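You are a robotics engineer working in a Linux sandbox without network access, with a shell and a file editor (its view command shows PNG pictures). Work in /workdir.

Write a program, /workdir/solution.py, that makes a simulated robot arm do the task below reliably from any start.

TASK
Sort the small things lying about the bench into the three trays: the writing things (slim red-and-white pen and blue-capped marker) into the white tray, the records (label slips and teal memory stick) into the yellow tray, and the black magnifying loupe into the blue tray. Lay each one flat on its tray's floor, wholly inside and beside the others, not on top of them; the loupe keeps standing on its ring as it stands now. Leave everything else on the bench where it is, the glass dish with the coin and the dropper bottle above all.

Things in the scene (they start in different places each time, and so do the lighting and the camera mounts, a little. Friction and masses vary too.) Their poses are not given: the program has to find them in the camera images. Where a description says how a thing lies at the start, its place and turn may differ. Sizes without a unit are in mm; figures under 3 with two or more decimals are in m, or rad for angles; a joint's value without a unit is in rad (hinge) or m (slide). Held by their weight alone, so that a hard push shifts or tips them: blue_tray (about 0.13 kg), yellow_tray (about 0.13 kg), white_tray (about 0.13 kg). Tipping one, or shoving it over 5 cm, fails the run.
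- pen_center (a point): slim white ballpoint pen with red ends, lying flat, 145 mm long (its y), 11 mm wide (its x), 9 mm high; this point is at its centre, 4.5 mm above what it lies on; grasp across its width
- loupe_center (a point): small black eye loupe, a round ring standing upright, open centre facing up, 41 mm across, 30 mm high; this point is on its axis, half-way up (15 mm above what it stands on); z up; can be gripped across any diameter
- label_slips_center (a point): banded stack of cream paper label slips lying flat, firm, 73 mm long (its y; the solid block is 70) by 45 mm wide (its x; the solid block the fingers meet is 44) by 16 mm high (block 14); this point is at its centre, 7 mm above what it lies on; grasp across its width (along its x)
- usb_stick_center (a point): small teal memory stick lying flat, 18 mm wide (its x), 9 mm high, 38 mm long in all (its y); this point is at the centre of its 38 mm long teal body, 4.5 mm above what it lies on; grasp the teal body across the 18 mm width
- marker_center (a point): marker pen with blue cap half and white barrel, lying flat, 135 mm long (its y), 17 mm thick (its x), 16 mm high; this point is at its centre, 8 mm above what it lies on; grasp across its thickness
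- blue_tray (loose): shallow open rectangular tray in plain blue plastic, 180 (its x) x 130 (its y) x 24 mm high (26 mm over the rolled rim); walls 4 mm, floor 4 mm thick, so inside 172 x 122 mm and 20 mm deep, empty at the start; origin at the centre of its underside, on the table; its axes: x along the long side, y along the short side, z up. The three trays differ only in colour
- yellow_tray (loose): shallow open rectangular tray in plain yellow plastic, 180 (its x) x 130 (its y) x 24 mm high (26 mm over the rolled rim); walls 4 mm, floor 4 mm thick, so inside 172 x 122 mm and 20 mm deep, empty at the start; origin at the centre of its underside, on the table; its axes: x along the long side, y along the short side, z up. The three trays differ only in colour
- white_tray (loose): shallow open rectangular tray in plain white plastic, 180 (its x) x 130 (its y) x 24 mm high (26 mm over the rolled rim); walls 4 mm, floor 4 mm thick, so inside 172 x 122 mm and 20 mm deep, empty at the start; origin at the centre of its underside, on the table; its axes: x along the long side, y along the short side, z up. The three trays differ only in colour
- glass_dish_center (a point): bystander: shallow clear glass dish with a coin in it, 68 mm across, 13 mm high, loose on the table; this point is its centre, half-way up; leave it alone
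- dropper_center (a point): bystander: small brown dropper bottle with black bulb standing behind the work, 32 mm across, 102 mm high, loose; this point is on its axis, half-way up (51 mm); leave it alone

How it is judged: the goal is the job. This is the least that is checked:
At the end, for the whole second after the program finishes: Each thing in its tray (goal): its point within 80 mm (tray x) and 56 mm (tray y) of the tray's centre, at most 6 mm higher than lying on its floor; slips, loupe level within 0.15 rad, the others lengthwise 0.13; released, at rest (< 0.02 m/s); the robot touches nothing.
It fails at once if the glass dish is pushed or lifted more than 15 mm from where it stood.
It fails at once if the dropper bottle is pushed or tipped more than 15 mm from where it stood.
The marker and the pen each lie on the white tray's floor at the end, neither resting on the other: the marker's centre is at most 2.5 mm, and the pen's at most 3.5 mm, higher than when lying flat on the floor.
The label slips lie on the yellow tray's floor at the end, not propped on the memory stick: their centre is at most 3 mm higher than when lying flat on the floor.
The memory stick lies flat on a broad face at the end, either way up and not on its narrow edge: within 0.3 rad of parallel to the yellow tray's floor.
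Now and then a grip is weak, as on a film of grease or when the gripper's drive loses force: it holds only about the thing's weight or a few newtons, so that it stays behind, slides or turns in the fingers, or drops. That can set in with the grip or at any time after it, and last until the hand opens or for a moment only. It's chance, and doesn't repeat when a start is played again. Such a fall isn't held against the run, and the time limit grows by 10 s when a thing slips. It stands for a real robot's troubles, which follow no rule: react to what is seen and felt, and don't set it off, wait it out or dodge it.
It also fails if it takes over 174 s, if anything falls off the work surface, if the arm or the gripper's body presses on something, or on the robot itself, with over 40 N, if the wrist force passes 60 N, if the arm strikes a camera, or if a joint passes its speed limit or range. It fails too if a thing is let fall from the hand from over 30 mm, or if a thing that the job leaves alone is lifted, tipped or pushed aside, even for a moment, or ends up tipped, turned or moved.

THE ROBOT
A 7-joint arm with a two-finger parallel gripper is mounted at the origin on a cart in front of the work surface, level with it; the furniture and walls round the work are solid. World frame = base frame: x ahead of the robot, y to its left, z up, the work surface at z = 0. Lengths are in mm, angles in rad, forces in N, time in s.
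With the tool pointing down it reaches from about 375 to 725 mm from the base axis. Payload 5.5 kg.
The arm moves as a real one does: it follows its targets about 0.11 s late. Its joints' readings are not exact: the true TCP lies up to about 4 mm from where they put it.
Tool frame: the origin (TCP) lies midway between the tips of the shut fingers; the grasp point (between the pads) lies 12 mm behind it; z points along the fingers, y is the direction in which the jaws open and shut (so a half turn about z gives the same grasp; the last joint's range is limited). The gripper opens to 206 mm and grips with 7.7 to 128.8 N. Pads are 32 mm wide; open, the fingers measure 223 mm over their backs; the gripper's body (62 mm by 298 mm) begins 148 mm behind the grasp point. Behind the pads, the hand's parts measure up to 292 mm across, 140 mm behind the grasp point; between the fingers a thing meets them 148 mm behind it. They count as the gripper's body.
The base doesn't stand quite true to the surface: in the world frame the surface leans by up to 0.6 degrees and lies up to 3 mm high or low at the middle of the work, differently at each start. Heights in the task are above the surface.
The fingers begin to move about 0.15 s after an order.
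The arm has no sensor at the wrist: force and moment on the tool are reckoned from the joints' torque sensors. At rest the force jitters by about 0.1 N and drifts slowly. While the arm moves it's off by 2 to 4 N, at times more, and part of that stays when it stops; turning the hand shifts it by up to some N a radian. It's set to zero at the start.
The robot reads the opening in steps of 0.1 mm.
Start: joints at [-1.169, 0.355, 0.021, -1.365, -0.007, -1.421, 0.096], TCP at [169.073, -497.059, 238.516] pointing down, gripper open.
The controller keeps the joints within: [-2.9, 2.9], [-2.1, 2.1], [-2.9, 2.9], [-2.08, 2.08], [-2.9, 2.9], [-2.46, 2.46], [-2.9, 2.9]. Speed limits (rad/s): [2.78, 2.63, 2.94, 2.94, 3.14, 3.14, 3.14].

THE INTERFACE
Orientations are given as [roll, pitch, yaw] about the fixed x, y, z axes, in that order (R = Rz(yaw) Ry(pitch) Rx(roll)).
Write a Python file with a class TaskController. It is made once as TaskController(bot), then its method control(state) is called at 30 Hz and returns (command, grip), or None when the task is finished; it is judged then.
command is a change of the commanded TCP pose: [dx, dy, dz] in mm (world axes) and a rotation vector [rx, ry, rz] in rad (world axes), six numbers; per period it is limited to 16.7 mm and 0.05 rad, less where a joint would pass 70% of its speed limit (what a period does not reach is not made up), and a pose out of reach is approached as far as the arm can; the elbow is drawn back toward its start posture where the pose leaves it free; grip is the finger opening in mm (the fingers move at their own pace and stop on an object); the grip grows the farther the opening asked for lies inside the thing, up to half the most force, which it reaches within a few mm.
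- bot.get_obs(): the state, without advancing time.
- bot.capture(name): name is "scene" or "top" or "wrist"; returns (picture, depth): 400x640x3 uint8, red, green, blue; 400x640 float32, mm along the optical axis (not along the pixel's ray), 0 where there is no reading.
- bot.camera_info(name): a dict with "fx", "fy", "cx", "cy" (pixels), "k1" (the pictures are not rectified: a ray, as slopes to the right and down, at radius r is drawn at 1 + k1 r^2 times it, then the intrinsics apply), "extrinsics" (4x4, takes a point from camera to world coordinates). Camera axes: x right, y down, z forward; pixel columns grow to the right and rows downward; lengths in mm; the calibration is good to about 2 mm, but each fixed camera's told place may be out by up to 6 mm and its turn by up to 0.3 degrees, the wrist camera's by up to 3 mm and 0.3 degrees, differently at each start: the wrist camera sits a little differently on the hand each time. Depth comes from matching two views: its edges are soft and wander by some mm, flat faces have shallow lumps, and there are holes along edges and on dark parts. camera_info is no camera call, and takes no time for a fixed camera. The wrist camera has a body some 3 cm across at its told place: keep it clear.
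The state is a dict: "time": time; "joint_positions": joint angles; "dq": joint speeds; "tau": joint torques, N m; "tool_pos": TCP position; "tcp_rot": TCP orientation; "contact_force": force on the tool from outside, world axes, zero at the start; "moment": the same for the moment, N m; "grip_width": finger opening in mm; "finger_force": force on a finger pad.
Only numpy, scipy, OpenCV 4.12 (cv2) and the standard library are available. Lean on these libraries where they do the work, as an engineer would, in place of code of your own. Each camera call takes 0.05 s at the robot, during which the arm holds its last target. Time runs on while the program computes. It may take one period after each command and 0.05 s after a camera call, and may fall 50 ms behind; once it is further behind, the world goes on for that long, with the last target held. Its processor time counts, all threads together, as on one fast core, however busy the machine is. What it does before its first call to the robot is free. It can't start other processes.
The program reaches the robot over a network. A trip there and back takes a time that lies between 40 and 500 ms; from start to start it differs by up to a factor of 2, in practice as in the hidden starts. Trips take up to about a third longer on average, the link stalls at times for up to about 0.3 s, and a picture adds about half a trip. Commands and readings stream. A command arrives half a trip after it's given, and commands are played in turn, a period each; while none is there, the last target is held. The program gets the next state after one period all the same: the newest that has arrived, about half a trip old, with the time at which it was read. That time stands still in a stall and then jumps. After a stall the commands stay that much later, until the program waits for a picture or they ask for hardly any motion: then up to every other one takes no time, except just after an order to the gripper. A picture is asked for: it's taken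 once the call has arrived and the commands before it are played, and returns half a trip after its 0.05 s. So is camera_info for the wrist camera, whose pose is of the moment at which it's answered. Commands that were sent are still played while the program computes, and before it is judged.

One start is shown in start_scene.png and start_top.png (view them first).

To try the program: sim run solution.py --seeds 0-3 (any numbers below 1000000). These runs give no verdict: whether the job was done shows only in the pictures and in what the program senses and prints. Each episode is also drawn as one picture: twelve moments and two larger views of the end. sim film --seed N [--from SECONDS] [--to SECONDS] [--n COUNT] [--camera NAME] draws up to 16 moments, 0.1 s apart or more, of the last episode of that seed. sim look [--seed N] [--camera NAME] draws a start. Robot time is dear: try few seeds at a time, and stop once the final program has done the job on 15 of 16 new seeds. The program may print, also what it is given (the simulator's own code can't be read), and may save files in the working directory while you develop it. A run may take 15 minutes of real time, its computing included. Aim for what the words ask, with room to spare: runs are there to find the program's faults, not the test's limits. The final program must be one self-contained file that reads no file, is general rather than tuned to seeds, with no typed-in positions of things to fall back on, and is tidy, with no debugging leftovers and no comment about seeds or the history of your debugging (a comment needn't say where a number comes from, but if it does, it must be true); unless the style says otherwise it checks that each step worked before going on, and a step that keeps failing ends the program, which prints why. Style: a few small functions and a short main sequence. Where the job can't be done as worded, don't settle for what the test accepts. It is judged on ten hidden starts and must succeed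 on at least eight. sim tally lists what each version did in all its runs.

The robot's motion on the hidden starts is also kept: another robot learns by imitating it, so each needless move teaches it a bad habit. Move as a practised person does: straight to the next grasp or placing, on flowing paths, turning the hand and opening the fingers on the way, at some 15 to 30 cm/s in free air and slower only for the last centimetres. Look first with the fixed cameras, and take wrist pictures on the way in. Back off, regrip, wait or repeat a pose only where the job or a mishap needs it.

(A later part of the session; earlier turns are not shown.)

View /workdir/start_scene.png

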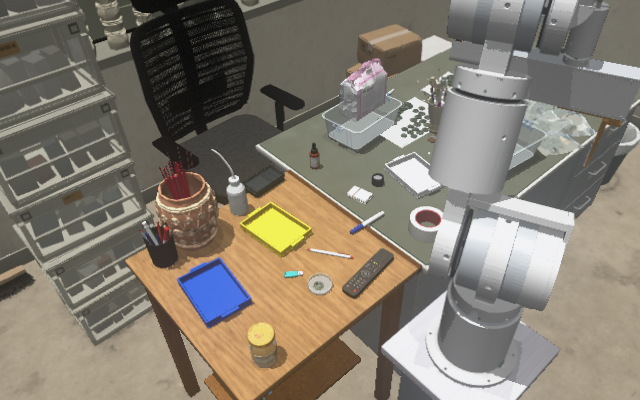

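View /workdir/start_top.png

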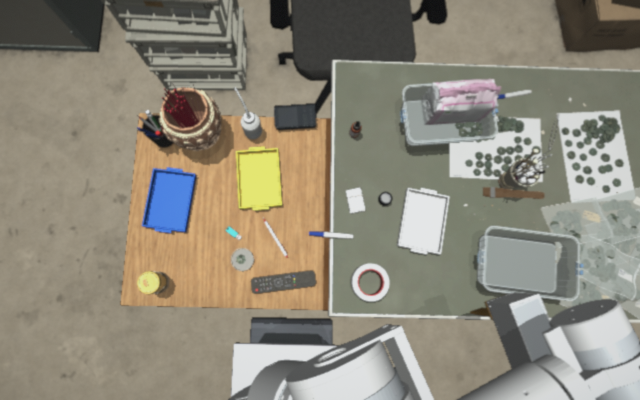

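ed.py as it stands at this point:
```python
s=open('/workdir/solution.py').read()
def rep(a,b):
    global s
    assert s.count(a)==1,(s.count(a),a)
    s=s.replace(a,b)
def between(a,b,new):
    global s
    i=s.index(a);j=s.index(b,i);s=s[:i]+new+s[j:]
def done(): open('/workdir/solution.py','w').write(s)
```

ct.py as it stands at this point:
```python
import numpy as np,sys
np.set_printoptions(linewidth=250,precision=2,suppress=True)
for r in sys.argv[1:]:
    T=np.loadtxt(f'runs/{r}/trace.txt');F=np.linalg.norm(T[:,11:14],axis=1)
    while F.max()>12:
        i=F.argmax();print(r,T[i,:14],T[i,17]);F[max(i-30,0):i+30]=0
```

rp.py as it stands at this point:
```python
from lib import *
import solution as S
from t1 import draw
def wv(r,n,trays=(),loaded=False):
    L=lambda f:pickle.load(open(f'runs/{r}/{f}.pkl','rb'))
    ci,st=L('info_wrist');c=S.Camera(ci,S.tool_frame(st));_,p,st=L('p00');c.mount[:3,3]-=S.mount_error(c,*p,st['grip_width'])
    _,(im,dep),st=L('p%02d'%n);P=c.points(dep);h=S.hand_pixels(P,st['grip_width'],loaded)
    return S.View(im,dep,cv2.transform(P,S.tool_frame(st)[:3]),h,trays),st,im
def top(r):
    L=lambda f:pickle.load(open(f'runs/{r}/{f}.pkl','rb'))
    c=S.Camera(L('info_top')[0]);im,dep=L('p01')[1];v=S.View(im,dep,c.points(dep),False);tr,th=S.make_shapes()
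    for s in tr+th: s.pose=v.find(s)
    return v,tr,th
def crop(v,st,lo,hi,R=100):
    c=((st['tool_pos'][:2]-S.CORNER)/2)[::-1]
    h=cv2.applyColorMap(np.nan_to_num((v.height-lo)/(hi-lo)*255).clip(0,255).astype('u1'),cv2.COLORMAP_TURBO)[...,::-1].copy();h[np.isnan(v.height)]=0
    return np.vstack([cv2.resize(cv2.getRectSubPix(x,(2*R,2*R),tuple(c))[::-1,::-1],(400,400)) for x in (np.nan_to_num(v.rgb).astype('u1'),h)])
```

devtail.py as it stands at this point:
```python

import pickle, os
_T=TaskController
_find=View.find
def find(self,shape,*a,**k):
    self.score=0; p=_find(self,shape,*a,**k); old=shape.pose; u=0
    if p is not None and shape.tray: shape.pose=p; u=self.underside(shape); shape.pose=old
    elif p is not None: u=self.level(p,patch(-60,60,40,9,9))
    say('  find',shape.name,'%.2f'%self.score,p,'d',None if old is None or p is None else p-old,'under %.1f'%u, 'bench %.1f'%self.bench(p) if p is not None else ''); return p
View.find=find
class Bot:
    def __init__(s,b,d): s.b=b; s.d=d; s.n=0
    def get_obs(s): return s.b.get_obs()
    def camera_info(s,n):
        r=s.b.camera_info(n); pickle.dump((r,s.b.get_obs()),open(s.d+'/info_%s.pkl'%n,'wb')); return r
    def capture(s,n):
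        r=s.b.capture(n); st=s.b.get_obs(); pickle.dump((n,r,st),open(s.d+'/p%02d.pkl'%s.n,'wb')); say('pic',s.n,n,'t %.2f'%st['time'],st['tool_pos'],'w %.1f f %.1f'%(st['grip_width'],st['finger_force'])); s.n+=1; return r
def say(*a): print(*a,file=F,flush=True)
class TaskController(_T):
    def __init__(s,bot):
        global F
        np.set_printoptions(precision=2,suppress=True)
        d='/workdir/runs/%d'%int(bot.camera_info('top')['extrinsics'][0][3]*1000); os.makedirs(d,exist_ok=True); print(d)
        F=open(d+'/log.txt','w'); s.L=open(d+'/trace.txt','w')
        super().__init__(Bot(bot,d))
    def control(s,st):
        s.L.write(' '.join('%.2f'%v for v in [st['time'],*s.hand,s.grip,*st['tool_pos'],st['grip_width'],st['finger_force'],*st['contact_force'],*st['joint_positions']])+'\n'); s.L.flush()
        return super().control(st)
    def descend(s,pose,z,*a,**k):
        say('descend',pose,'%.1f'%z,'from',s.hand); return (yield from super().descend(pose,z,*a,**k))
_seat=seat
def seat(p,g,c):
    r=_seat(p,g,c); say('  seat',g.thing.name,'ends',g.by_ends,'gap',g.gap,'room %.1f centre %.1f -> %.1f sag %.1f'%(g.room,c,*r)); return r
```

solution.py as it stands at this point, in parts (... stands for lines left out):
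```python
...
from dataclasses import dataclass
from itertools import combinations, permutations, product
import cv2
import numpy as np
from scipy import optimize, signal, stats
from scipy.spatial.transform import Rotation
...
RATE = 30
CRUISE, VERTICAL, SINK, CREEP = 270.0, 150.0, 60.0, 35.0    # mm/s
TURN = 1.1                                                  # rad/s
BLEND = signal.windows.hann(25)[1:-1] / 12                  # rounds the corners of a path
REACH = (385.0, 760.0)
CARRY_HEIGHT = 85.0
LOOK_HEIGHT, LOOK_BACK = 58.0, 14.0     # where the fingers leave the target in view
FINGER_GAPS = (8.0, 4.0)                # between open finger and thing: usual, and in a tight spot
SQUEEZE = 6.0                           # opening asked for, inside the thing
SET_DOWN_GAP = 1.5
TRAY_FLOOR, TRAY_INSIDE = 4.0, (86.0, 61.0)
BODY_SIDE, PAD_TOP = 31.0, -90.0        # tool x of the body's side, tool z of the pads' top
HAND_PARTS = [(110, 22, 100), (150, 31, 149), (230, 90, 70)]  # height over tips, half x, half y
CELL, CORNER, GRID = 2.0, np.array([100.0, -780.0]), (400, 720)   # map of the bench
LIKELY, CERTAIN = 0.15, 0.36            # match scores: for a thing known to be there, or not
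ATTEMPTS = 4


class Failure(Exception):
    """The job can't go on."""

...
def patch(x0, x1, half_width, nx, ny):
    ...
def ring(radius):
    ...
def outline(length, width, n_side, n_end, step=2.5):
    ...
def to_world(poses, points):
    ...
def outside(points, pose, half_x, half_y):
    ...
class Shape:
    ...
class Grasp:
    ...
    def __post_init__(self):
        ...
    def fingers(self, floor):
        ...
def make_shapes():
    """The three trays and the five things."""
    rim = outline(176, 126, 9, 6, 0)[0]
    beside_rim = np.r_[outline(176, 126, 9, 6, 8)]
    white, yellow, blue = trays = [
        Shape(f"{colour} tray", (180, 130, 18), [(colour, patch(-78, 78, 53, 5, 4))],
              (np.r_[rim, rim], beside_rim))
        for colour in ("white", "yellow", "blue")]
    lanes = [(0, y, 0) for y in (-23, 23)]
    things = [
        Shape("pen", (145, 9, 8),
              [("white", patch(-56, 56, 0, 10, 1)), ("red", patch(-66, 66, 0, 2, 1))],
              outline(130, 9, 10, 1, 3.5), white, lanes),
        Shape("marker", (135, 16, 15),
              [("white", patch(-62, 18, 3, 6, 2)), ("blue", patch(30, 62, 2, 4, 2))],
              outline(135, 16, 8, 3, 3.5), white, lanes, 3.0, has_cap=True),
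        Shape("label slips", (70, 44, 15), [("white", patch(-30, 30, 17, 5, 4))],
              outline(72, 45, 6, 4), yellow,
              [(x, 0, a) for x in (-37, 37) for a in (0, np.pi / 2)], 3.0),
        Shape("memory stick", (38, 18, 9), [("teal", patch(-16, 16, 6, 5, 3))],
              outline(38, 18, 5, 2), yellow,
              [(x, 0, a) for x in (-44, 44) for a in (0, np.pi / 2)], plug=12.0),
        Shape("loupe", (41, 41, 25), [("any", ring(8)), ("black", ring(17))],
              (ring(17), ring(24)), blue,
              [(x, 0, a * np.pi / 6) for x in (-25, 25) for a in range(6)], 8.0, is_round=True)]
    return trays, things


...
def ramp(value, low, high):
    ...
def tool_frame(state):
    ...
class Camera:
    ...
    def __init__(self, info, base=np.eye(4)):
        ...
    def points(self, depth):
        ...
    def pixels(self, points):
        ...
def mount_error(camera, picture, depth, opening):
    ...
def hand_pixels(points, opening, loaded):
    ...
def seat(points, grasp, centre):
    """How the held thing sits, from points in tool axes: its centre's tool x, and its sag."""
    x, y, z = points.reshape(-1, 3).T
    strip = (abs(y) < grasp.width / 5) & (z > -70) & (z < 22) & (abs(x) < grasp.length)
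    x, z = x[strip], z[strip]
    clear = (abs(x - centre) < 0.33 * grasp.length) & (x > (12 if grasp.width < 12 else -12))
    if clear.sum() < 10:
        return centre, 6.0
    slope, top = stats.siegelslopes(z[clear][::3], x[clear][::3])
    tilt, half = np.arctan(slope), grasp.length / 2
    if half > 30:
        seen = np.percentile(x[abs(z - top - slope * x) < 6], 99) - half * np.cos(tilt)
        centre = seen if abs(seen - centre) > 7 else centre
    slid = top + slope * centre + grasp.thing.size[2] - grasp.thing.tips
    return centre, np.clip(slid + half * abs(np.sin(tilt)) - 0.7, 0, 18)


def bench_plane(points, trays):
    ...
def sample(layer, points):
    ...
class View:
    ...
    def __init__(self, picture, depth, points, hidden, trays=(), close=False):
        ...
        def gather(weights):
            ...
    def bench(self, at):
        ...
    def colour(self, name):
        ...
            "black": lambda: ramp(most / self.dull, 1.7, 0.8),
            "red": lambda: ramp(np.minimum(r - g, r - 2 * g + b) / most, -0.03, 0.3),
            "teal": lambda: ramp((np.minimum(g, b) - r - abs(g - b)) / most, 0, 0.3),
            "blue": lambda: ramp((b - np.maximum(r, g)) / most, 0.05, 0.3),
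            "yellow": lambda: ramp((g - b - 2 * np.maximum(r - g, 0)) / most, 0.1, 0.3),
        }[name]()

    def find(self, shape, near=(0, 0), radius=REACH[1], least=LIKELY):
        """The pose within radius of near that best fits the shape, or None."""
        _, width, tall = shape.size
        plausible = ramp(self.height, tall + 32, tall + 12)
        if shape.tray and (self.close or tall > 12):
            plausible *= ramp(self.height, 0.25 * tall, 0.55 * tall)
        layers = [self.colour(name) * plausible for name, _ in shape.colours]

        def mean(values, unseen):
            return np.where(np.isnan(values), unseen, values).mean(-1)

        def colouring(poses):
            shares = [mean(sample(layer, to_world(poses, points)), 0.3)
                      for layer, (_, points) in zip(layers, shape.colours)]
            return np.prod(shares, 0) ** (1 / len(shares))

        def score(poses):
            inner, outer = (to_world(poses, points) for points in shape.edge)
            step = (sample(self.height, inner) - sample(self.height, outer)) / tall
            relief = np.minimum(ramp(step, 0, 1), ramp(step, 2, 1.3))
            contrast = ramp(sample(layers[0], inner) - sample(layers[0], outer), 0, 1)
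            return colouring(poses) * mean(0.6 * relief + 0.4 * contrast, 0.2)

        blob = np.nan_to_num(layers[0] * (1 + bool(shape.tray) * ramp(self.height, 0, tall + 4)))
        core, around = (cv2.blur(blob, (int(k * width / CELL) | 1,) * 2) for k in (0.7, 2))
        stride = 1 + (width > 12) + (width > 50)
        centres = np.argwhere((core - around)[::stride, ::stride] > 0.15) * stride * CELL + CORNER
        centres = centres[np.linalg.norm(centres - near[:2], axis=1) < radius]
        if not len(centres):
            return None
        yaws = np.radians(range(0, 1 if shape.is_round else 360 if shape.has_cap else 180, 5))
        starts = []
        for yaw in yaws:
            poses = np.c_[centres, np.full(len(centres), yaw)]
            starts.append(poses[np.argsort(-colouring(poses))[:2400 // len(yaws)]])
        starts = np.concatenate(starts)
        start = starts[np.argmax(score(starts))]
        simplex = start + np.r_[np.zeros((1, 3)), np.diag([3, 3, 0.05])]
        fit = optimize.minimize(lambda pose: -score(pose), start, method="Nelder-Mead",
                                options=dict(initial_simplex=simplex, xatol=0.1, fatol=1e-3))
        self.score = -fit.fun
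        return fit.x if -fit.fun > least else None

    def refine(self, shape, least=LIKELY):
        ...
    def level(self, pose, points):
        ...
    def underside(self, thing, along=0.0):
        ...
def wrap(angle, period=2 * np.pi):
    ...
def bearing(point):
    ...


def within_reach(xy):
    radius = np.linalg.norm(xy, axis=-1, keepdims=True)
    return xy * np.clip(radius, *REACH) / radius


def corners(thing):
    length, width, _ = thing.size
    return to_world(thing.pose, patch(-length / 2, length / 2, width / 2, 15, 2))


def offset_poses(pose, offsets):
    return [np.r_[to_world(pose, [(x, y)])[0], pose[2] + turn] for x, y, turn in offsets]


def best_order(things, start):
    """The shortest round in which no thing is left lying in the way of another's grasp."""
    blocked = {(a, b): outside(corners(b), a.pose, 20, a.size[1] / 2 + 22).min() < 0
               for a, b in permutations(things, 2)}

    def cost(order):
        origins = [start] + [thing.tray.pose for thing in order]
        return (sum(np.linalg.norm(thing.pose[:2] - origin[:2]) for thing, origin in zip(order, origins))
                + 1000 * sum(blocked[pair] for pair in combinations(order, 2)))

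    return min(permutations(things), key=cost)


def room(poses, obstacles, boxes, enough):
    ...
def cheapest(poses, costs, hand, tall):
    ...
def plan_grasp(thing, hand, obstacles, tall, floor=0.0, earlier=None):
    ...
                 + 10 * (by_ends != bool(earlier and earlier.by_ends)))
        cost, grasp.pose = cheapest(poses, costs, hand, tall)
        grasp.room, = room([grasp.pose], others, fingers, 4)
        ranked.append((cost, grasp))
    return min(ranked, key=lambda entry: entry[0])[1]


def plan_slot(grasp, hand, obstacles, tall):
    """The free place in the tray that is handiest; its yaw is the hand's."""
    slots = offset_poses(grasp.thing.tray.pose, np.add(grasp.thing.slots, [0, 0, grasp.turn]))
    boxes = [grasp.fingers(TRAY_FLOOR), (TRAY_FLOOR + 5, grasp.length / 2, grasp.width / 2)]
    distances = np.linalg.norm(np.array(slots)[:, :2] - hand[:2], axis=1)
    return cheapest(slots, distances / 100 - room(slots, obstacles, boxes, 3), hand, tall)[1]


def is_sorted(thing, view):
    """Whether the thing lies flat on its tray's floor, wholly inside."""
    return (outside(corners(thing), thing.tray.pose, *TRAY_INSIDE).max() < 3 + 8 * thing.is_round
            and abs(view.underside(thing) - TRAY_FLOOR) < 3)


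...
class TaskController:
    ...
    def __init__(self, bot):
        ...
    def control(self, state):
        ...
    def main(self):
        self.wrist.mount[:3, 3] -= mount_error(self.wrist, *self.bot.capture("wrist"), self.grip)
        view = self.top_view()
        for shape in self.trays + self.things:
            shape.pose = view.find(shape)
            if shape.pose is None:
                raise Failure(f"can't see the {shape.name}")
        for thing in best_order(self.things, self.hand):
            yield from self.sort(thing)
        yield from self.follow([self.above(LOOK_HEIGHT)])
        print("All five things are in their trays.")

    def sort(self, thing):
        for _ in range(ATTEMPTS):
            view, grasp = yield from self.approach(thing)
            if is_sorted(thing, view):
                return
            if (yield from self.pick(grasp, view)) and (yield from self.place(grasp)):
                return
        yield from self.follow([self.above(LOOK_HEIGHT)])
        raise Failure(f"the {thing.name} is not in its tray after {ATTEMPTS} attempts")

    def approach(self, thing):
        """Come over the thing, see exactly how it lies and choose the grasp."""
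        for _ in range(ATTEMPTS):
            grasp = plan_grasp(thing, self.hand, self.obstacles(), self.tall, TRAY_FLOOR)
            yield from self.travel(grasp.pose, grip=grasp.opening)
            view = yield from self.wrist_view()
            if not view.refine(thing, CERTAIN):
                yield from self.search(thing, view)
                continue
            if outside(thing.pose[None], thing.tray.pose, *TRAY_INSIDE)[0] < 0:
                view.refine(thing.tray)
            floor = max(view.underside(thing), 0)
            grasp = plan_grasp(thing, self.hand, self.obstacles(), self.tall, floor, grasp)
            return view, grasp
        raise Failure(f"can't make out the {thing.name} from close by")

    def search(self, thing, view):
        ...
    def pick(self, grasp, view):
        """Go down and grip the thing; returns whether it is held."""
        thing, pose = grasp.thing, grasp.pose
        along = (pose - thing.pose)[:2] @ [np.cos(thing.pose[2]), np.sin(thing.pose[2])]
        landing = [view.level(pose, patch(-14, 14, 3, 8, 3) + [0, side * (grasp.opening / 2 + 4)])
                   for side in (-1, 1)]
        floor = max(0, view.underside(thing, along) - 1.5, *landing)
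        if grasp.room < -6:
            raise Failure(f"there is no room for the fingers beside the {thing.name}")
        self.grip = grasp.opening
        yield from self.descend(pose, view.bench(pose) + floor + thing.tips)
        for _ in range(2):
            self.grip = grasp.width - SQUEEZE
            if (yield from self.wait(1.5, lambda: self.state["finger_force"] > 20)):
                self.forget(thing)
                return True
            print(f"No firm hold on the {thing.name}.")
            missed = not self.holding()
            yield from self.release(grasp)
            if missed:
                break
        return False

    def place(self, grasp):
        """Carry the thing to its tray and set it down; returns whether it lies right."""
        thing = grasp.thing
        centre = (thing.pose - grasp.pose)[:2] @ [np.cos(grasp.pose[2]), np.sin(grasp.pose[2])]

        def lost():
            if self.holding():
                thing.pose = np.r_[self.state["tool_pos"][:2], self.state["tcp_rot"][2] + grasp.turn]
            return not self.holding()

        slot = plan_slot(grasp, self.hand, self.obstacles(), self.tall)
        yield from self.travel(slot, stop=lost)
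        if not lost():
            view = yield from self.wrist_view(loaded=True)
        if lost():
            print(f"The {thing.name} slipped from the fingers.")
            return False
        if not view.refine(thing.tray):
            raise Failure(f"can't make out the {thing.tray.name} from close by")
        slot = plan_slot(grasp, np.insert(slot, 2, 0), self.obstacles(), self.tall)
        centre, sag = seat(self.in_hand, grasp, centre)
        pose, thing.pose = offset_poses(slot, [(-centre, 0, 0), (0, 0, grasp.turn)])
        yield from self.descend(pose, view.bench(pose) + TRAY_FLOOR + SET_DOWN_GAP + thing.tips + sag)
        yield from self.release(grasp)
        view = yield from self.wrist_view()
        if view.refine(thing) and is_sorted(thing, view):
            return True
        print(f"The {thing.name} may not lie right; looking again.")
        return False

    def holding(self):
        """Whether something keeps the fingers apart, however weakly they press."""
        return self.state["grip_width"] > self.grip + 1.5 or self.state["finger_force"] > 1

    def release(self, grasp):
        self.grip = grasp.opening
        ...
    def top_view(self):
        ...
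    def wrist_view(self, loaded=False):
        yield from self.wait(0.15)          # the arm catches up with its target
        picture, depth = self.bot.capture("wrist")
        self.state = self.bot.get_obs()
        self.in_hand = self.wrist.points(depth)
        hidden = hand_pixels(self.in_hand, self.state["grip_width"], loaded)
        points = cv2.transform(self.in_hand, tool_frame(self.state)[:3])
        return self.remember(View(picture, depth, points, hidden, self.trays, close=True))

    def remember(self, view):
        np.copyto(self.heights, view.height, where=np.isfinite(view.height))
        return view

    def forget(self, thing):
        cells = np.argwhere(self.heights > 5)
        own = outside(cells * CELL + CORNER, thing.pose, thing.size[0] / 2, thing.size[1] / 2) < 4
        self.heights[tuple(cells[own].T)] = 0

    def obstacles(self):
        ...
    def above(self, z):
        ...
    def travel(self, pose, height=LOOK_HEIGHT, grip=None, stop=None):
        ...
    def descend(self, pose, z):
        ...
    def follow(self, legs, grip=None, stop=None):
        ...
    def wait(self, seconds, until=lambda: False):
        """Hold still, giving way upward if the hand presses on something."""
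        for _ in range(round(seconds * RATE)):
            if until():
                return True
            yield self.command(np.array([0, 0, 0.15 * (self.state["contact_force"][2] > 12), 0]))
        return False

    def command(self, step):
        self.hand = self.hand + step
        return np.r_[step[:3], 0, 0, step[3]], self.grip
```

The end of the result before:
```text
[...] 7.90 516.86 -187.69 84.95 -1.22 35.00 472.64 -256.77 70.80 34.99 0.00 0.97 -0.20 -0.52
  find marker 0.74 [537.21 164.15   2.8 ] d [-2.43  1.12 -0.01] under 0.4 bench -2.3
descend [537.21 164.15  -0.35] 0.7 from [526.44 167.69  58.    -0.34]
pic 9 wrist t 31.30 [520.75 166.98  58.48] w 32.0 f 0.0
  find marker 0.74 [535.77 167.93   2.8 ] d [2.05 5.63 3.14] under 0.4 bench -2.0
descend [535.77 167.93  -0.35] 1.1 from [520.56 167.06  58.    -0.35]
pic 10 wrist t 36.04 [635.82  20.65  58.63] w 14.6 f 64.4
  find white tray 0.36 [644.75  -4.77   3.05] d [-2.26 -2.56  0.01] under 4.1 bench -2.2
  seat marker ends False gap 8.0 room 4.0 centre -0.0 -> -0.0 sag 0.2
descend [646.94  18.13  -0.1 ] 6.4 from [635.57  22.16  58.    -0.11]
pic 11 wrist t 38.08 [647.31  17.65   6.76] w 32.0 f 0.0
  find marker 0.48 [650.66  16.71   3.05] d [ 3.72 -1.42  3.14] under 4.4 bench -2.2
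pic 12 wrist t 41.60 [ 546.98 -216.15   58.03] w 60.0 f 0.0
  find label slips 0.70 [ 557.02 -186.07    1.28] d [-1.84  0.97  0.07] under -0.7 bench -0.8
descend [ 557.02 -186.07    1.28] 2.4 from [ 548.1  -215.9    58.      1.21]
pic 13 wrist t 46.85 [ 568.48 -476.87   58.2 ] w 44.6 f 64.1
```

```bash
cd /workdir; python3 - <<'E'
from ed import *
rep("SET_DOWN_GAP = 1.5","SET_DOWN_GAP = 2.0")
rep("= 0.15, 0.36             # match scores: for a thing known to be there, or not","= 0.15, 0.33             # match scores: for a thing known to be there, or not")
rep("for y in (-23, 23)","for y in (-33, -23, 23, 33)")
rep("[(x, 0, a) for x in (-37, 37) for a in (0, np.pi / 2)]","list(product((-37, 37), (-12, 0, 12), (0, np.pi / 2)))")
rep("[(x, 0, a) for x in (-44, 44) for a in (0, np.pi / 2)]","list(product((-46, 46), (-12, 0, 12), (0, np.pi / 2)))")
between("    def find(self","    def level",'''    def layers(self, shape):
        """The shape's colours, where the height allows for it."""
        tall = shape.size[2]
        plausible = ramp(self.height, tall + 32, tall + 12)
        if shape.tray and (self.close or tall > 12):
            plausible *= ramp(self.height, 0.25 * tall, 0.55 * tall)
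        return [self.colour(name) * plausible for name, _ in shape.colours]

    def match(self, shape, layers, centres, yaws, least):
        """The pose that best fits the shape's colours and edge, or None if it scores under least."""
        doubt = 0.6 if shape.tray else 0.15     # the weight of points that aren't seen

        def mean(values, unseen):
            hidden = np.isnan(values).sum(-1)
            return (np.nansum(values, -1) + doubt * hidden * unseen) / (values.shape[-1] - (1 - doubt) * hidden)

        def colouring(poses):
            shares = [mean(sample(layer, to_world(poses, points)), 0.3)
                      for layer, (_, points) in zip(layers, shape.colours)]
            return np.prod(shares, 0) ** (1 / len(shares))

        def score(poses):
            inner, outer = (to_world(poses, points) for points in shape.edge)
            step = (sample(self.height, inner) - sample(self.height, outer)) / shape.size[2]
            relief = np.minimum(ramp(step, 0, 1), ramp(step, 2, 1.3))
            contrast = ramp(sample(layers[0], inner) - sample(layers[0], outer), 0, 1)
            return colouring(poses) * mean(0.6 * relief + 0.4 * contrast, 0.2)

        if not len(centres):
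            return None
        starts = []
        for yaw in yaws:
            poses = np.c_[centres, np.full(len(centres), yaw)]
            starts.append(poses[np.argsort(-colouring(poses))[:2400 // len(yaws)]])
        starts = np.concatenate(starts)
        start = starts[np.argmax(score(starts))]
        simplex = start + np.r_[np.zeros((1, 3)), np.diag([3, 3, 0.05])]
        fit = optimize.minimize(lambda pose: -score(pose), start, method="Nelder-Mead",
                                options=dict(initial_simplex=simplex, xatol=0.1, fatol=1e-3))
        self.score = -fit.fun
        return fit.x if -fit.fun > least else None

    def find(self, shape, near=(0, 0), radius=REACH[1], least=LIKELY):
        """Match the shape, turned any way, to the blobs of its width and colour in a circle."""
        _, width, tall = shape.size
        layers = self.layers(shape)
        blob = np.nan_to_num(layers[0] * (1 + bool(shape.tray) * ramp(self.height, 0, tall + 4)))
        core, around = (cv2.blur(blob, (int(k * width / CELL) | 1,) * 2) for k in (0.7, 2))
        stride = 1 + (width > 12) + (width > 50)
        centres = np.argwhere((core - around)[::stride, ::stride] > 0.15) * stride * CELL + CORNER
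        centres = centres[np.linalg.norm(centres - near[:2], axis=1) < radius]
        yaws = np.radians(range(0, 1 if shape.is_round else 360 if shape.has_cap else 180, 5))
        return self.match(shape, layers, centres, yaws, least)

    def refine(self, shape, least=LIKELY):
        """Correct the pose of a shape that is about where it was believed; False if it isn't."""
        if shape.tray:
            pose = self.find(shape, shape.pose, 35, least)
        else:
            pose = self.match(shape, self.layers(shape), shape.pose[:2] + patch(-21, 21, 21, 15, 15),
                              shape.pose[2] + np.array([-0.04, 0, 0.04]), least)
        if pose is not None:
            shape.pose = pose
        return pose is not None

''')
between("def corners","def offset_poses",'''def footprint(thing, extra=0.0):
    """Points covering the thing where it lies, made longer by extra at each end."""
    half = thing.size[0] / 2 + extra
    return to_world(thing.pose, ring(half) if thing.is_round else patch(-half, half, thing.size[1] / 2, 19, 7))


''')
rep("corners(b)","footprint(b)")
rep("corners(thing), thing.tray.pose, *TRAY_INSIDE).max() < 3 + 8 * thing.is_round","footprint(thing), thing.tray.pose, *TRAY_INSIDE).max() < 4")
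between("def plan_slot","def is_sorted",'''def slot_room(grasp, things):
    """The thing's places in its tray, with the hand's yaw, and the clearance at each."""
    thing, tray = grasp.thing, grasp.thing.tray
    slots = offset_poses(tray.pose, np.add(thing.slots, [0, 0, grasp.turn]))
    walls = to_world(tray.pose, outline(*2 * np.array(TRAY_INSIDE), 30, 22, 0)[0])
    taken = np.vstack([walls] + [footprint(other, other.plug) for other in things if other is not thing])
    boxes = [grasp.fingers(0), (0, grasp.length / 2, grasp.width / 2)]
    return slots, room(slots, np.insert(taken, 2, np.inf, 1), boxes, 12)


def plan_slot(grasp, hand, things, tall):
    """The handiest of the roomy places in the tray."""
    slots, clearances = slot_room(grasp, things)
    distances = np.linalg.norm(np.array(slots)[:, :2] - hand[:2], axis=1)
    return cheapest(slots, distances / 100 - 0.3 * clearances + 50 * (clearances < 3), hand, tall)[1]


''')
rep('''            if is_sorted(thing, view):
                return
''','''            if is_sorted(thing, view) and all(
                    slot_room(Grasp(other, False, FINGER_GAPS[0]), self.things)[1].max() > 3
                    for other in still_to_sort):
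                return
''')
rep("def sort(self, thing):\n",'def sort(self, thing, still_to_sort):\n        """Bring the thing to its tray, unless it has fallen there and leaves room for the rest."""\n')
rep('''        for thing in best_order(self.things, self.hand):
            yield from self.sort(thing)
''','''        order = list(best_order(self.things, self.hand))
        while order:
            yield from self.sort(order.pop(0), order)
''')
rep('''            grasp = plan_grasp(thing, self.hand, self.obstacles(), self.tall, TRAY_FLOOR)
''','''            self.forget(thing)
            grasp = plan_grasp(thing, self.hand, self.obstacles(), self.tall, TRAY_FLOOR)
''')
rep("            grasp = plan_grasp(thing, self.hand, self.obstacles(), self.tall, floor, grasp)\n            return view, grasp\n","            return view, plan_grasp(thing, self.hand, self.obstacles(), self.tall, floor, grasp)\n")
rep("thing.size[0] / 2, thing.size[1] / 2) < 4","thing.size[0] / 2 + thing.plug, thing.size[1] / 2) < 7")
rep("slot = plan_slot(grasp, self.hand, self.obstacles(), self.tall)","slot, tray_then = plan_slot(grasp, self.hand, self.things, self.tall), thing.tray.pose")
rep("        slot = plan_slot(grasp, np.insert(slot, 2, 0), self.obstacles(), self.tall)\n","        slot += thing.tray.pose - tray_then\n")
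rep("        np.copyto(self.heights, view.height, where","        noise = 0 if view.close else 12\n        np.copyto(self.heights, view.height * (view.height > noise), where")
rep('''        points = cv2.transform(self.in_hand, tool_frame(self.state)[:3])
''','''        frame = tool_frame(self.state)
        frame[2, 3] += 0.7 * np.clip(self.hand[2] - frame[2, 3], 0, 3)  # the arm dips after the picture
        points = cv2.transform(self.in_hand, frame[:3])
''')
rep("PAD_TOP = 31.0, -90.0","PAD_TOP = 31.0, -90.2")
rep("floor + thing.tips)","floor + thing.tips - 0.3)")
rep("if (yield from self.wait(1.5, lambda: self.state[\"finger_force\"] > 20)):","if (yield from self.close(grasp)):")
rep("            self.grip = grasp.width - SQUEEZE\n","")
rep("    def holding(self):",'''    def close(self, grasp):
        """Shut the fingers; the hand eases upward so as not to press the thing on the bench."""
        self.grip = grasp.width - SQUEEZE
        for tick in range(45):
            if self.state["finger_force"] > 20:
                return True
            yield self.command(np.array([0, 0, 0.13 * (tick < 16), 0]))
        return False

    def holding(self):''')
between("        for _ in range(2):","    def place",'''        if (yield from self.close(grasp)):
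            self.forget(thing)
            return True
        print(f"No firm hold on the {thing.name}.")
        yield from self.release(grasp)
        return False

''')
between("    def wait(","    def command",'''    def wait(self, seconds):
        for _ in range(round(seconds * RATE)):
            yield self.command(np.zeros(4))

''')
done()
s=open('devtail.py').read().replace("_find=View.find","_find=View.match").replace("View.find=find","View.match=find");open('devtail.py','w').write(s)
E
cat solution.py devtail.py > dev.py; sim run dev.py --seeds 0,2,3,6,7 | grep -v drawn;python3 ct.py 339615 323008 327090 333363 334176; cd runs; grep -hE "tray.*d \[|seat" {339615,323008,327090,333363,334176}/log.txt | sort
```

```text
seed 0: stopped at 52.98 s: the force at the wrist passed 60 N (52.98 s, 0.99 s of it while the program computed)
  peaks (forces smoothed over 0.04 s; joint_speed as a share of its limit): {'wrist_N': 60.8, 'joint_speed': 0.36}
  printed:
    /workdir/runs/339615
    The label slips slipped from the fingers.
seed 2: ran (61.98 s, 1.0 s of it while the program computed)
  peaks (forces smoothed over 0.04 s; joint_speed as a share of its limit): {'wrist_N': 46.05, 'joint_speed': 0.41}
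  printed:
    /workdir/runs/323008
    All five things are in their trays.
seed 3: ran (59.8 s, 1.07 s of it while the program computed)
  peaks (forces smoothed over 0.04 s; joint_speed as a share of its limit): {'wrist_N': 34.71, 'joint_speed': 0.43}
  printed:
    /workdir/runs/327090
    All five things are in their trays.
seed 6: ran (62.69 s, 1.02 s of it while the program computed)
  peaks (forces smoothed over 0.04 s; joint_speed as a share of its limit): {'wrist_N': 11.69, 'joint_speed': 0.44}
  printed:
    /workdir/runs/333363
    All five things are in their trays.
seed 7: stopped at 41.53 s: the force at the wrist passed 60 N (41.53 s, 0.9 s of it while the program computed)
  peaks (forces smoothed over 0.04 s; joint_speed as a share of its limit): {'wrist_N': 64.32, 'joint_speed': 0.28}
  printed:
    /workdir/runs/334176
5 run
339615 [ 52.88 456.75  62.31   7.66  -1.11  10.   456.57  62.98   4.25  14.87  64.44 -14.68   3.48  46.44] -1.85
339615 [ 42.67 622.58 234.26   7.42   0.04  12.   622.29 233.63   4.55  17.33  64.42  -4.59  -1.09  11.27] -1.26
323008 [  18.49  557.34 -219.81   13.94   -0.86   38.    557.44 -220.21   -1.32   44.62   64.48   -7.72    6.97   47.03] -1.47
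323008 [ 29.49 506.18 148.03   1.86  -0.74  10.   506.25 148.17   1.95  14.66  64.36  -1.5   -0.67  13.76] -1.7
327090 [  42.18  583.02 -278.27   29.78   -1.18   35.    583.45 -279.05    3.61   39.48   64.45  -10.41    6.69   34.36] -1.31
333363 [ 31.82 623.25 231.83  21.62   1.05  64.   622.46 230.99   3.56  69.66  64.43  -6.49  -3.28  12.5 ] -1.26
333363 [   7.29  591.51 -260.49   16.77   -1.15   35.    590.3  -261.25    8.06   38.41   64.55    1.49   -1.6    11.86] -1.33
334176 [ 28.94 607.37 122.2   26.9   -0.1   38.   608.05 120.27   5.56  44.51  64.45  -6.08  -1.07  20.24] -1.41
  find blue tray 0.29 [ 542.35 -358.64    3.04] d [-6.12  6.38  0.02] under 4.3 bench -2.5
  find blue tray 0.31 [ 439.88 -427.02   -0.05] d [-4.46  8.51 -0.01] under 4.2 bench 1.1
  find blue tray 0.31 [593.88 329.01   2.96] d [-8.51 -5.54 -0.02] under 4.2 bench 0.1
  find blue tray 0.35 [666.28   9.93   0.02] d [-3.72  6.93  0.02] under 4.0 bench -2.8
  find blue tray 0.42 [ 499.54 -395.57    2.96] d [-7.15  6.43  0.01] under 4.1 bench -0.8
  find white tray 0.35 [ 486.3  -427.94    2.99] d [-1.05  2.14 -0.01] under 4.1 bench -4.6
  find white tray 0.36 [ 487.35 -430.07    3.  ] d [-5.17  1.3   0.01] under 4.3 bench -4.4
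  find white tray 0.36 [551.14 328.83   0.  ] d [-3.65  2.93 -0.02] under 4.0 bench -3.0
  find white tray 0.36 [666.23   5.81   0.13] d [-2.21  1.66 -0.  ] under 4.0 bench -1.1
  find white tray 0.37 [510.68 385.66   2.95] d [-8.69 -4.48 -0.  ] under 4.0 bench 3.7
  find white tray 0.37 [551.44 329.88  -0.  ] d [ 0.3   1.06 -0.  ] under 4.1 bench -1.7
  find white tray 0.38 [597.36 380.36   3.05] d [-4.07 -4.42 -0.01] under 4.0 bench 3.1
  find white tray 0.38 [668.44   4.15   0.14] d [-1.94  1.56 -0.01] under 3.9 bench -1.2
  find yellow tray 0.17 [605.61 -23.49   0.13] d [34.94  5.9  -0.01] under 3.9 bench 0.8
  find yellow tray 0.21 [ 545.7  -414.79    1.4 ] d [ 15.02 -17.3   -1.62] under 4.3 bench -5.9
  find yellow tray 0.22 [487.68 334.95   3.11] d [ 3.25 -1.36  0.05] under 4.1 bench 1.4
  find yellow tray 0.32 [611.22  37.57   0.09] d [-13.28  -0.16   0.01] under 4.1 bench 1.0
  find yellow tray 0.33 [567.18 -28.73   0.14] d [-38.43  -5.24   0.01] under 4.0 bench 0.6
  find yellow tray 0.38 [ 524.75 -389.28    2.99] d [-20.95  25.5    1.59] under 4.2 bench -5.4
  find yellow tray 0.47 [560.62  -0.16   2.95] d [-0.34 -0.01 -0.01] under 4.1 bench -2.1
  find yellow tray 0.48 [560.96  -0.15   2.96] d [-9.66 -1.1  -0.01] under 4.0 bench -2.1
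  find yellow tray 0.52 [612.73  39.13   0.09] d [ 1.51  1.56 -0.  ] under 4.1 bench 1.4
  find yellow tray 0.59 [484.43 336.31   3.07] d [-3.05 -1.85 -0.02] under 4.0 bench 1.3
  seat label slips ends False gap 8.0 room 4.0 centre -16.8 -> -16.8 sag 1.5
  seat label slips ends False gap 8.0 room 4.0 centre 0.0 -> 0.0 sag 0.0
  seat label slips ends False gap 8.0 room 4.0 centre 0.0 -> 0.0 sag 1.0
  seat label slips ends True gap 8.0 room 4.0 centre -0.0 -> -0.0 sag 6.1
  seat label slips ends True gap 8.0 room 4.0 centre 0.0 -> 0.0 sag 0.0
  seat loupe ends False gap 8.0 room 4.0 centre -0.0 -> -0.0 sag 0.0
  seat loupe ends False gap 8.0 room 4.0 centre -0.0 -> -0.0 sag 0.6
  seat loupe ends False gap 8.0 room 4.0 centre 0.0 -> 0.0 sag 0.0
  seat loupe ends False gap 8.0 room 4.0 centre 0.0 -> 0.0 sag 0.1
  seat loupe ends False gap 8.0 room 4.0 centre 0.0 -> 0.0 sag 0.8
  seat marker ends False gap 8.0 room 4.0 centre -0.0 -> -0.0 sag 0.0
  seat marker ends False gap 8.0 room 4.0 centre -0.0 -> -0.0 sag 0.5
  seat marker ends False gap 8.0 room 4.0 centre -5.4 -> -5.4 sag 0.5
  seat marker ends False gap 8.0 room 4.0 centre 0.0 -> 0.0 sag 0.0
  seat memory stick ends False gap 8.0 room 4.0 centre -0.0 -> -0.0 sag 0.0
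  seat memory stick ends False gap 8.0 room 4.0 centre -0.0 -> -0.0 sag 0.0
  seat memory stick ends False gap 8.0 room 4.0 centre 0.0 -> 0.0 sag 0.0
  seat memory stick ends False gap 8.0 room 4.0 centre 0.0 -> 0.0 sag 0.0
  seat memory stick ends True gap 8.0 room 4.0 centre 0.0 -> 0.0 sag 0.0
  seat pen ends False gap 8.0 room 4.0 centre -0.0 -> -0.0 sag 0.0
  seat pen ends False gap 8.0 room 4.0 centre -0.0 -> -0.0 sag 0.0
  seat pen ends False gap 8.0 room 4.0 centre 0.0 -> -7.6 sag 0.0
  seat pen ends False gap 8.0 room 4.0 centre 0.0 -> -8.7 sag 0.7
Traceback (most recent call last):
  File "<stdin>", line 3, in <module>
  File "/workdir/ed.py", line 4, in rep
    assert s.count(a)==1,(s.count(a),a)
           ^^^^^^^^^^^^^
AssertionError: (0, '= 0.15, 0.36             # match scores: for a thing known to be there, or not')
```

```bash
cd /workdir; cat > e1.py <<'E'
from ed import *
rep("SET_DOWN_GAP = 1.5","SET_DOWN_GAP = 2.0")
rep("= 0.15, 0.36","= 0.15, 0.33")
rep("for y in (-23, 23)","for y in (-33, -23, 23, 33)")
rep("[(x, 0, a) for x in (-37, 37) for a in (0, np.pi / 2)]","list(product((-37, 37), (-12, 0, 12), (0, np.pi / 2)))")
rep("[(x, 0, a) for x in (-44, 44) for a in (0, np.pi / 2)]","list(product((-46, 46), (-12, 0, 12), (0, np.pi / 2)))")
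between("    def find(self","    def level",'''    def layers(self, shape):
        """The shape's colours, where the height allows for it."""
        tall = shape.size[2]
        plausible = ramp(self.height, tall + 32, tall + 12)
        if shape.tray and (self.close or tall > 12):
            plausible *= ramp(self.height, 0.25 * tall, 0.55 * tall)
        return [self.colour(name) * plausible for name, _ in shape.colours]

    def match(self, shape, layers, centres, yaws, least):
        """The pose that best fits the shape's colours and edge, or None if it scores under least."""
        doubt = 0.6 if shape.tray else 0.15     # the weight of points that aren't seen

        def mean(values, unseen):
            hidden = np.isnan(values)
            return np.average(np.where(hidden, unseen, values), -1, np.where(hidden, doubt, 1))

        def colouring(poses):
            shares = [mean(sample(layer, to_world(poses, points)), 0.3)
                      for layer, (_, points) in zip(layers, shape.colours)]
            return np.prod(shares, 0) ** (1 / len(shares))

        def score(poses):
            inner, outer = (to_world(poses, points) for points in shape.edge)
            step = (sample(self.height, inner) - sample(self.height, outer)) / shape.size[2]
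            relief = np.minimum(ramp(step, 0, 1), ramp(step, 2, 1.3))
            contrast = ramp(sample(layers[0], inner) - sample(layers[0], outer), 0, 1)
            return colouring(poses) * mean(0.6 * relief + 0.4 * contrast, 0.2)

        if not len(centres):
            return None
        starts = []
        for yaw in yaws:
            poses = np.c_[centres, np.full(len(centres), yaw)]
            starts.append(poses[np.argsort(-colouring(poses))[:2400 // len(yaws)]])
        starts = np.concatenate(starts)
        start = starts[np.argmax(score(starts))]
        simplex = start + np.r_[np.zeros((1, 3)), np.diag([3, 3, 0.05])]
        fit = optimize.minimize(lambda pose: -score(pose), start, method="Nelder-Mead",
                                options=dict(initial_simplex=simplex, xatol=0.1, fatol=1e-3))
        self.score = -fit.fun
        return fit.x if -fit.fun > least else None

    def find(self, shape, near=(0, 0), radius=REACH[1], least=LIKELY):
        """Match the shape, turned any way, to the blobs of its width and colour in a circle."""
        _, width, tall = shape.size
        layers = self.layers(shape)
        blob = np.nan_to_num(layers[0] * (1 + bool(shape.tray) * ramp(self.height, 0, tall + 4)))
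        core, around = (cv2.blur(blob, (int(k * width / CELL) | 1,) * 2) for k in (0.7, 2))
        stride = 1 + (width > 12) + (width > 50)
        centres = np.argwhere((core - around)[::stride, ::stride] > 0.15) * stride * CELL + CORNER
        centres = centres[np.linalg.norm(centres - near[:2], axis=1) < radius]
        yaws = np.radians(range(0, 1 if shape.is_round else 360 if shape.has_cap else 180, 5))
        return self.match(shape, layers, centres, yaws, least)

    def refine(self, shape, least=LIKELY):
        """Correct the pose of a shape that is about where it was believed; False if it isn't."""
        if shape.tray:
            pose = self.find(shape, shape.pose, 35, least)
        else:
            pose = self.match(shape, self.layers(shape), shape.pose[:2] + patch(-21, 21, 21, 15, 15),
                              shape.pose[2] + np.array([-0.04, 0, 0.04]), least)
        if pose is not None:
            shape.pose = pose
        return pose is not None

''')
between("def corners","def offset_poses",'''def footprint(thing, extra=0.0):
    """Points covering the thing where it lies, made longer by extra at each end."""
    half = thing.size[0] / 2 + extra
    return to_world(thing.pose, ring(half) if thing.is_round else patch(-half, half, thing.size[1] / 2, 19, 7))


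''')
rep("corners(b)","footprint(b)")
rep("corners(thing), thing.tray.pose, *TRAY_INSIDE).max() < 3 + 8 * thing.is_round","footprint(thing), thing.tray.pose, *TRAY_INSIDE).max() < 4")
between("def plan_slot","def is_sorted",'''def slot_room(grasp, things):
    """The thing's places in its tray, with the hand's yaw, and the clearance at each."""
    thing, tray = grasp.thing, grasp.thing.tray
    slots = offset_poses(tray.pose, np.add(thing.slots, [0, 0, grasp.turn]))
    walls = to_world(tray.pose, outline(*2 * np.array(TRAY_INSIDE), 30, 22, 0)[0])
    taken = np.vstack([walls] + [footprint(other, other.plug) for other in things if other is not thing])
    boxes = [grasp.fingers(0), (0, grasp.length / 2, grasp.width / 2)]
    return slots, room(slots, np.insert(taken, 2, np.inf, 1), boxes, 12)


def plan_slot(grasp, hand, things, tall):
    """The handiest of the roomy places in the tray."""
    slots, clearances = slot_room(grasp, things)
    distances = np.linalg.norm(np.array(slots)[:, :2] - hand[:2], axis=1)
    return cheapest(slots, distances / 100 - 0.3 * clearances + 50 * (clearances < 3), hand, tall)[1]


''')
rep('''            if is_sorted(thing, view):
                return
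''','''            if is_sorted(thing, view) and all(
                    slot_room(Grasp(other, False, FINGER_GAPS[0]), self.things)[1].max() > 3
                    for other in still_to_sort):
                return
''')
rep("def sort(self, thing):\n",'def sort(self, thing, still_to_sort):\n        """Bring the thing to its tray, unless it has fallen there and leaves room for the rest."""\n')
rep('''        for thing in best_order(self.things, self.hand):
            yield from self.sort(thing)
''','''        order = list(best_order(self.things, self.hand))
        while order:
            yield from self.sort(order.pop(0), order)
''')
rep('''            grasp = plan_grasp(thing, self.hand, self.obstacles(), self.tall, TRAY_FLOOR)
''','''            self.forget(thing)
            grasp = plan_grasp(thing, self.hand, self.obstacles(), self.tall, TRAY_FLOOR)
''')
rep("            grasp = plan_grasp(thing, self.hand, self.obstacles(), self.tall, floor, grasp)\n            return view, grasp\n","            return view, plan_grasp(thing, self.hand, self.obstacles(), self.tall, floor, grasp)\n")
rep("thing.size[0] / 2, thing.size[1] / 2) < 4","thing.size[0] / 2 + thing.plug, thing.size[1] / 2) < 7")
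rep("slot = plan_slot(grasp, self.hand, self.obstacles(), self.tall)","slot, tray_then = plan_slot(grasp, self.hand, self.things, self.tall), thing.tray.pose")
rep("        slot = plan_slot(grasp, np.insert(slot, 2, 0), self.obstacles(), self.tall)\n","        slot += thing.tray.pose - tray_then\n")
rep("        np.copyto(self.heights, view.height, where","        noise = 0 if view.close else 12\n        np.copyto(self.heights, view.height * (view.height > noise), where")
rep('''        points = cv2.transform(self.in_hand, tool_frame(self.state)[:3])
''','''        frame = tool_frame(self.state)
        frame[2, 3] += 0.7 * np.clip(self.hand[2] - frame[2, 3], 0, 3)  # the arm dips after the picture
        points = cv2.transform(self.in_hand, frame[:3])
''')
rep("PAD_TOP = 31.0, -90.0","PAD_TOP = 31.0, -90.2")
rep("floor + thing.tips)","floor + thing.tips - 0.3)")
rep("    def holding(self):",'''    def close(self, grasp):
        """Shut the fingers; the hand eases upward so as not to press the thing on the bench."""
        self.grip = grasp.width - SQUEEZE
        for tick in range(45):
            if self.state["finger_force"] > 20:
                return True
            yield self.command(np.array([0, 0, 0.15 * (tick < 24), 0]))
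        return False

    def holding(self):''')
between("        for _ in range(2):","    def place",'''        if (yield from self.close(grasp)):
            self.forget(thing)
            return True
        print(f"No firm hold on the {thing.name}.")
        yield from self.release(grasp)
        return False

''')
between("    def wait(","    def command",'''    def wait(self, seconds):
        for _ in range(round(seconds * RATE)):
            yield self.command(np.zeros(4))

''')
done()
s=open('devtail.py').read().replace("_find=View.find","_find=View.match").replace("View.find=find","View.match=find");open('devtail.py','w').write(s)
E
cat > t4.py <<'E'
from rp import *
import re,sys
np.set_printoptions(linewidth=250,precision=2,suppress=True)
for r in (339615,323008,327090,333363,334176,350321,316022,311456):
    _,tr,th=top(r)
    for n,name in re.findall(r'pic (\d+) wrist.*\n  find (\w+ tray)',open(f'runs/{r}/log.txt').read()):
        v,st,im=wv(r,int(n),tr,True);t=[t for t in tr if t.name==name][0];o=t.pose;v.refine(t);print(r,n,name,'%.2f'%v.score,t.pose-o)
v,tr,th=top(334176);p=th[2].pose
for h,a,b in S.HAND_PARTS:
    Q=v.tall[v.tall[:,2]>h];print(h,Q[S.outside(Q,p,a,b)<22][:5])
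E
python3 e1.py && python3 t4.py
```

```text
339615 3 blue tray 0.58 [-6.76  7.03 -0.  ]
339615 7 yellow tray 0.55 [-12.03   0.08   0.01]
339615 10 white tray 0.51 [-9.03 -4.39 -0.01]
339615 13 yellow tray 0.59 [0.3  1.33 0.  ]
323008 3 white tray 0.50 [-5.83  1.79  0.01]
323008 6 yellow tray 0.66 [-9.16 -1.04 -0.01]
323008 9 white tray 0.48 [-0.45  2.04 -0.02]
323008 12 yellow tray 0.58 [-0.77 -0.08 -0.01]
323008 15 blue tray 0.61 [-8.59 -5.02 -0.02]
327090 3 white tray 0.45 [-2.93  2.52 -0.02]
327090 6 yellow tray 0.57 [-5.91  9.39 -0.02]
327090 9 yellow tray 0.55 [-0.07 -0.93 -0.  ]
327090 12 blue tray 0.50 [-3.84  6.98  0.03]
327090 15 white tray 0.45 [-0.92  0.61 -0.01]
333363 3 blue tray 0.54 [-4.95  8.52 -0.01]
333363 6 yellow tray 0.67 [-3.01 -1.86 -0.02]
333363 9 yellow tray 0.56 [-1.17  2.2  -0.01]
333363 12 white tray 0.64 [-3.51  1.4  -0.01]
333363 15 white tray 0.61 [-0.44  1.75  0.  ]
334176 3 blue tray 0.58 [-6.06  5.86  0.03]
334176 6 white tray 0.61 [-4.2  -4.51 -0.  ]
334176 9 yellow tray 0.57 [-7.72 -0.14 -0.01]
334176 12 yellow tray 0.51 [ 3.46  0.24 -0.  ]
350321 3 white tray 0.58 [ -0.18 -11.2    0.  ]
350321 6 yellow tray 0.50 [ 1.81 -3.33 -0.01]
350321 9 yellow tray 0.59 [-3.92  1.6   0.01]
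350321 12 blue tray 0.62 [-2.74 -6.46  0.  ]
350321 15 white tray 0.61 [0.91 1.02 0.01]
316022 3 blue tray 0.57 [-2.16  4.24 -0.  ]
316022 6 yellow tray 0.56 [-6.4  -3.98 -0.01]
316022 9 white tray 0.61 [-3.7  -1.94  0.  ]
316022 12 white tray 0.56 [-0.49  2.19 -0.  ]
316022 15 yellow tray 0.58 [-0.14  1.39  0.  ]
311456 3 white tray 0.53 [ 4.24  2.06 -0.01]
311456 6 white tray 0.57 [-4.22 -1.83  0.01]
311456 9 yellow tray 0.53 [1.97 6.44 0.  ]
311456 12 yellow tray 0.57 [ 3.36 -1.29  0.01]
311456 15 blue tray 0.61 [ 2.65 -4.08 -0.  ]
110 []
150 []
230 []
```

```bash
cd /workdir; python3 -c "
from ed import *
rep('99) - half * np.cos(tilt)','99) - (half - 3.5) * np.cos(tilt)');done()" && cat > go.sh <<'E'
cd /workdir; cat solution.py devtail.py > dev.py; sim run dev.py --seeds $1 > out.txt; grep -vE "printed|drawn" out.txt | sed 's/peaks (.*): //'; grep drawn out.txt | head -1
R=$(grep -o 'runs/[0-9]*' out.txt | cut -d/ -f2); python3 ct.py $R
E
bash go.sh 0,3,7,12-16
```

```text
seed 0: ran (54.95 s, 1.23 s of it while the program computed)
  {'wrist_N': 24.2, 'joint_speed': 0.34}
    /workdir/runs/339615
    All five things are in their trays.
seed 3: ran (58.69 s, 1.14 s of it while the program computed)
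  {'wrist_N': 16.39, 'joint_speed': 0.4}
    /workdir/runs/327090
    All five things are in their trays.
seed 7: ran (54.48 s, 1.01 s of it while the program computed)
  {'wrist_N': 3.69, 'joint_speed': 0.41}
    /workdir/runs/334176
    All five things are in their trays.
seed 12: ran (58.62 s, 1.21 s of it while the program computed)
  {'wrist_N': 4.44, 'joint_speed': 0.45}
    /workdir/runs/311311
    All five things are in their trays.
seed 13: ran (60.45 s, 1.0 s of it while the program computed)
  {'wrist_N': 25.64, 'joint_speed': 0.38}
    /workdir/runs/347395
    The pen slipped from the fingers.
    All five things are in their trays.
seed 14: ran (53.5 s, 1.3 s of it while the program computed)
  {'wrist_N': 13.89, 'joint_speed': 0.44}
    /workdir/runs/309300
    The memory stick may not lie right; looking again.
    Stopped: can't make out the memory stick from close by
seed 15: ran (57.49 s, 1.46 s of it while the program computed)
  {'wrist_N': 32.3, 'joint_speed': 0.34}
    /workdir/runs/316864
    All five things are in their trays.
seed 16: ran (62.8 s, 1.15 s of it while the program computed)
  {'wrist_N': 19.25, 'joint_speed': 0.4}
    /workdir/runs/315329
    The pen slipped from the fingers.
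    All five things are in their trays.
8 run
seed 0 drawn, picture: /workdir/pics/film_50_0.png
339615 [ 47.04 456.27  62.91   8.49  -1.1   10.   456.47  63.46   5.3   14.87  64.38  -8.96   2.34  25.12] -1.86
327090 [  40.48  583.09 -278.82    6.79   -1.17   35.    583.1  -279.23    3.86   39.48   64.43   -5.8     2.68   19.36] -1.3
347395 [  16.15  532.75 -196.3    11.65   -1.79   38.    533.41 -196.78    3.35   44.51   64.46   -3.86    7.39   27.46] -1.57
347395 [ 27.12 558.24 -82.     5.19   0.15   3.   560.78 -82.68   5.09   3.96  11.59  -2.1    1.99  15.83] -1.63
309300 [  29.03  666.87 -219.68    4.57   -0.85   12.    666.91 -220.11    1.81   17.33   64.41   -2.97    2.66   15.48] -1.08
316864 [   7.79  569.47 -223.7     1.74    0.31    3.    571.35 -225.07    0.39    5.78   65.38  -11.37    2.04   43.36] -1.48
315329 [ 18.04 494.68 125.98  23.53  -0.61   3.   495.05 126.38   3.46   8.24  64.59  -0.3   -0.9   20.91] -1.74
```

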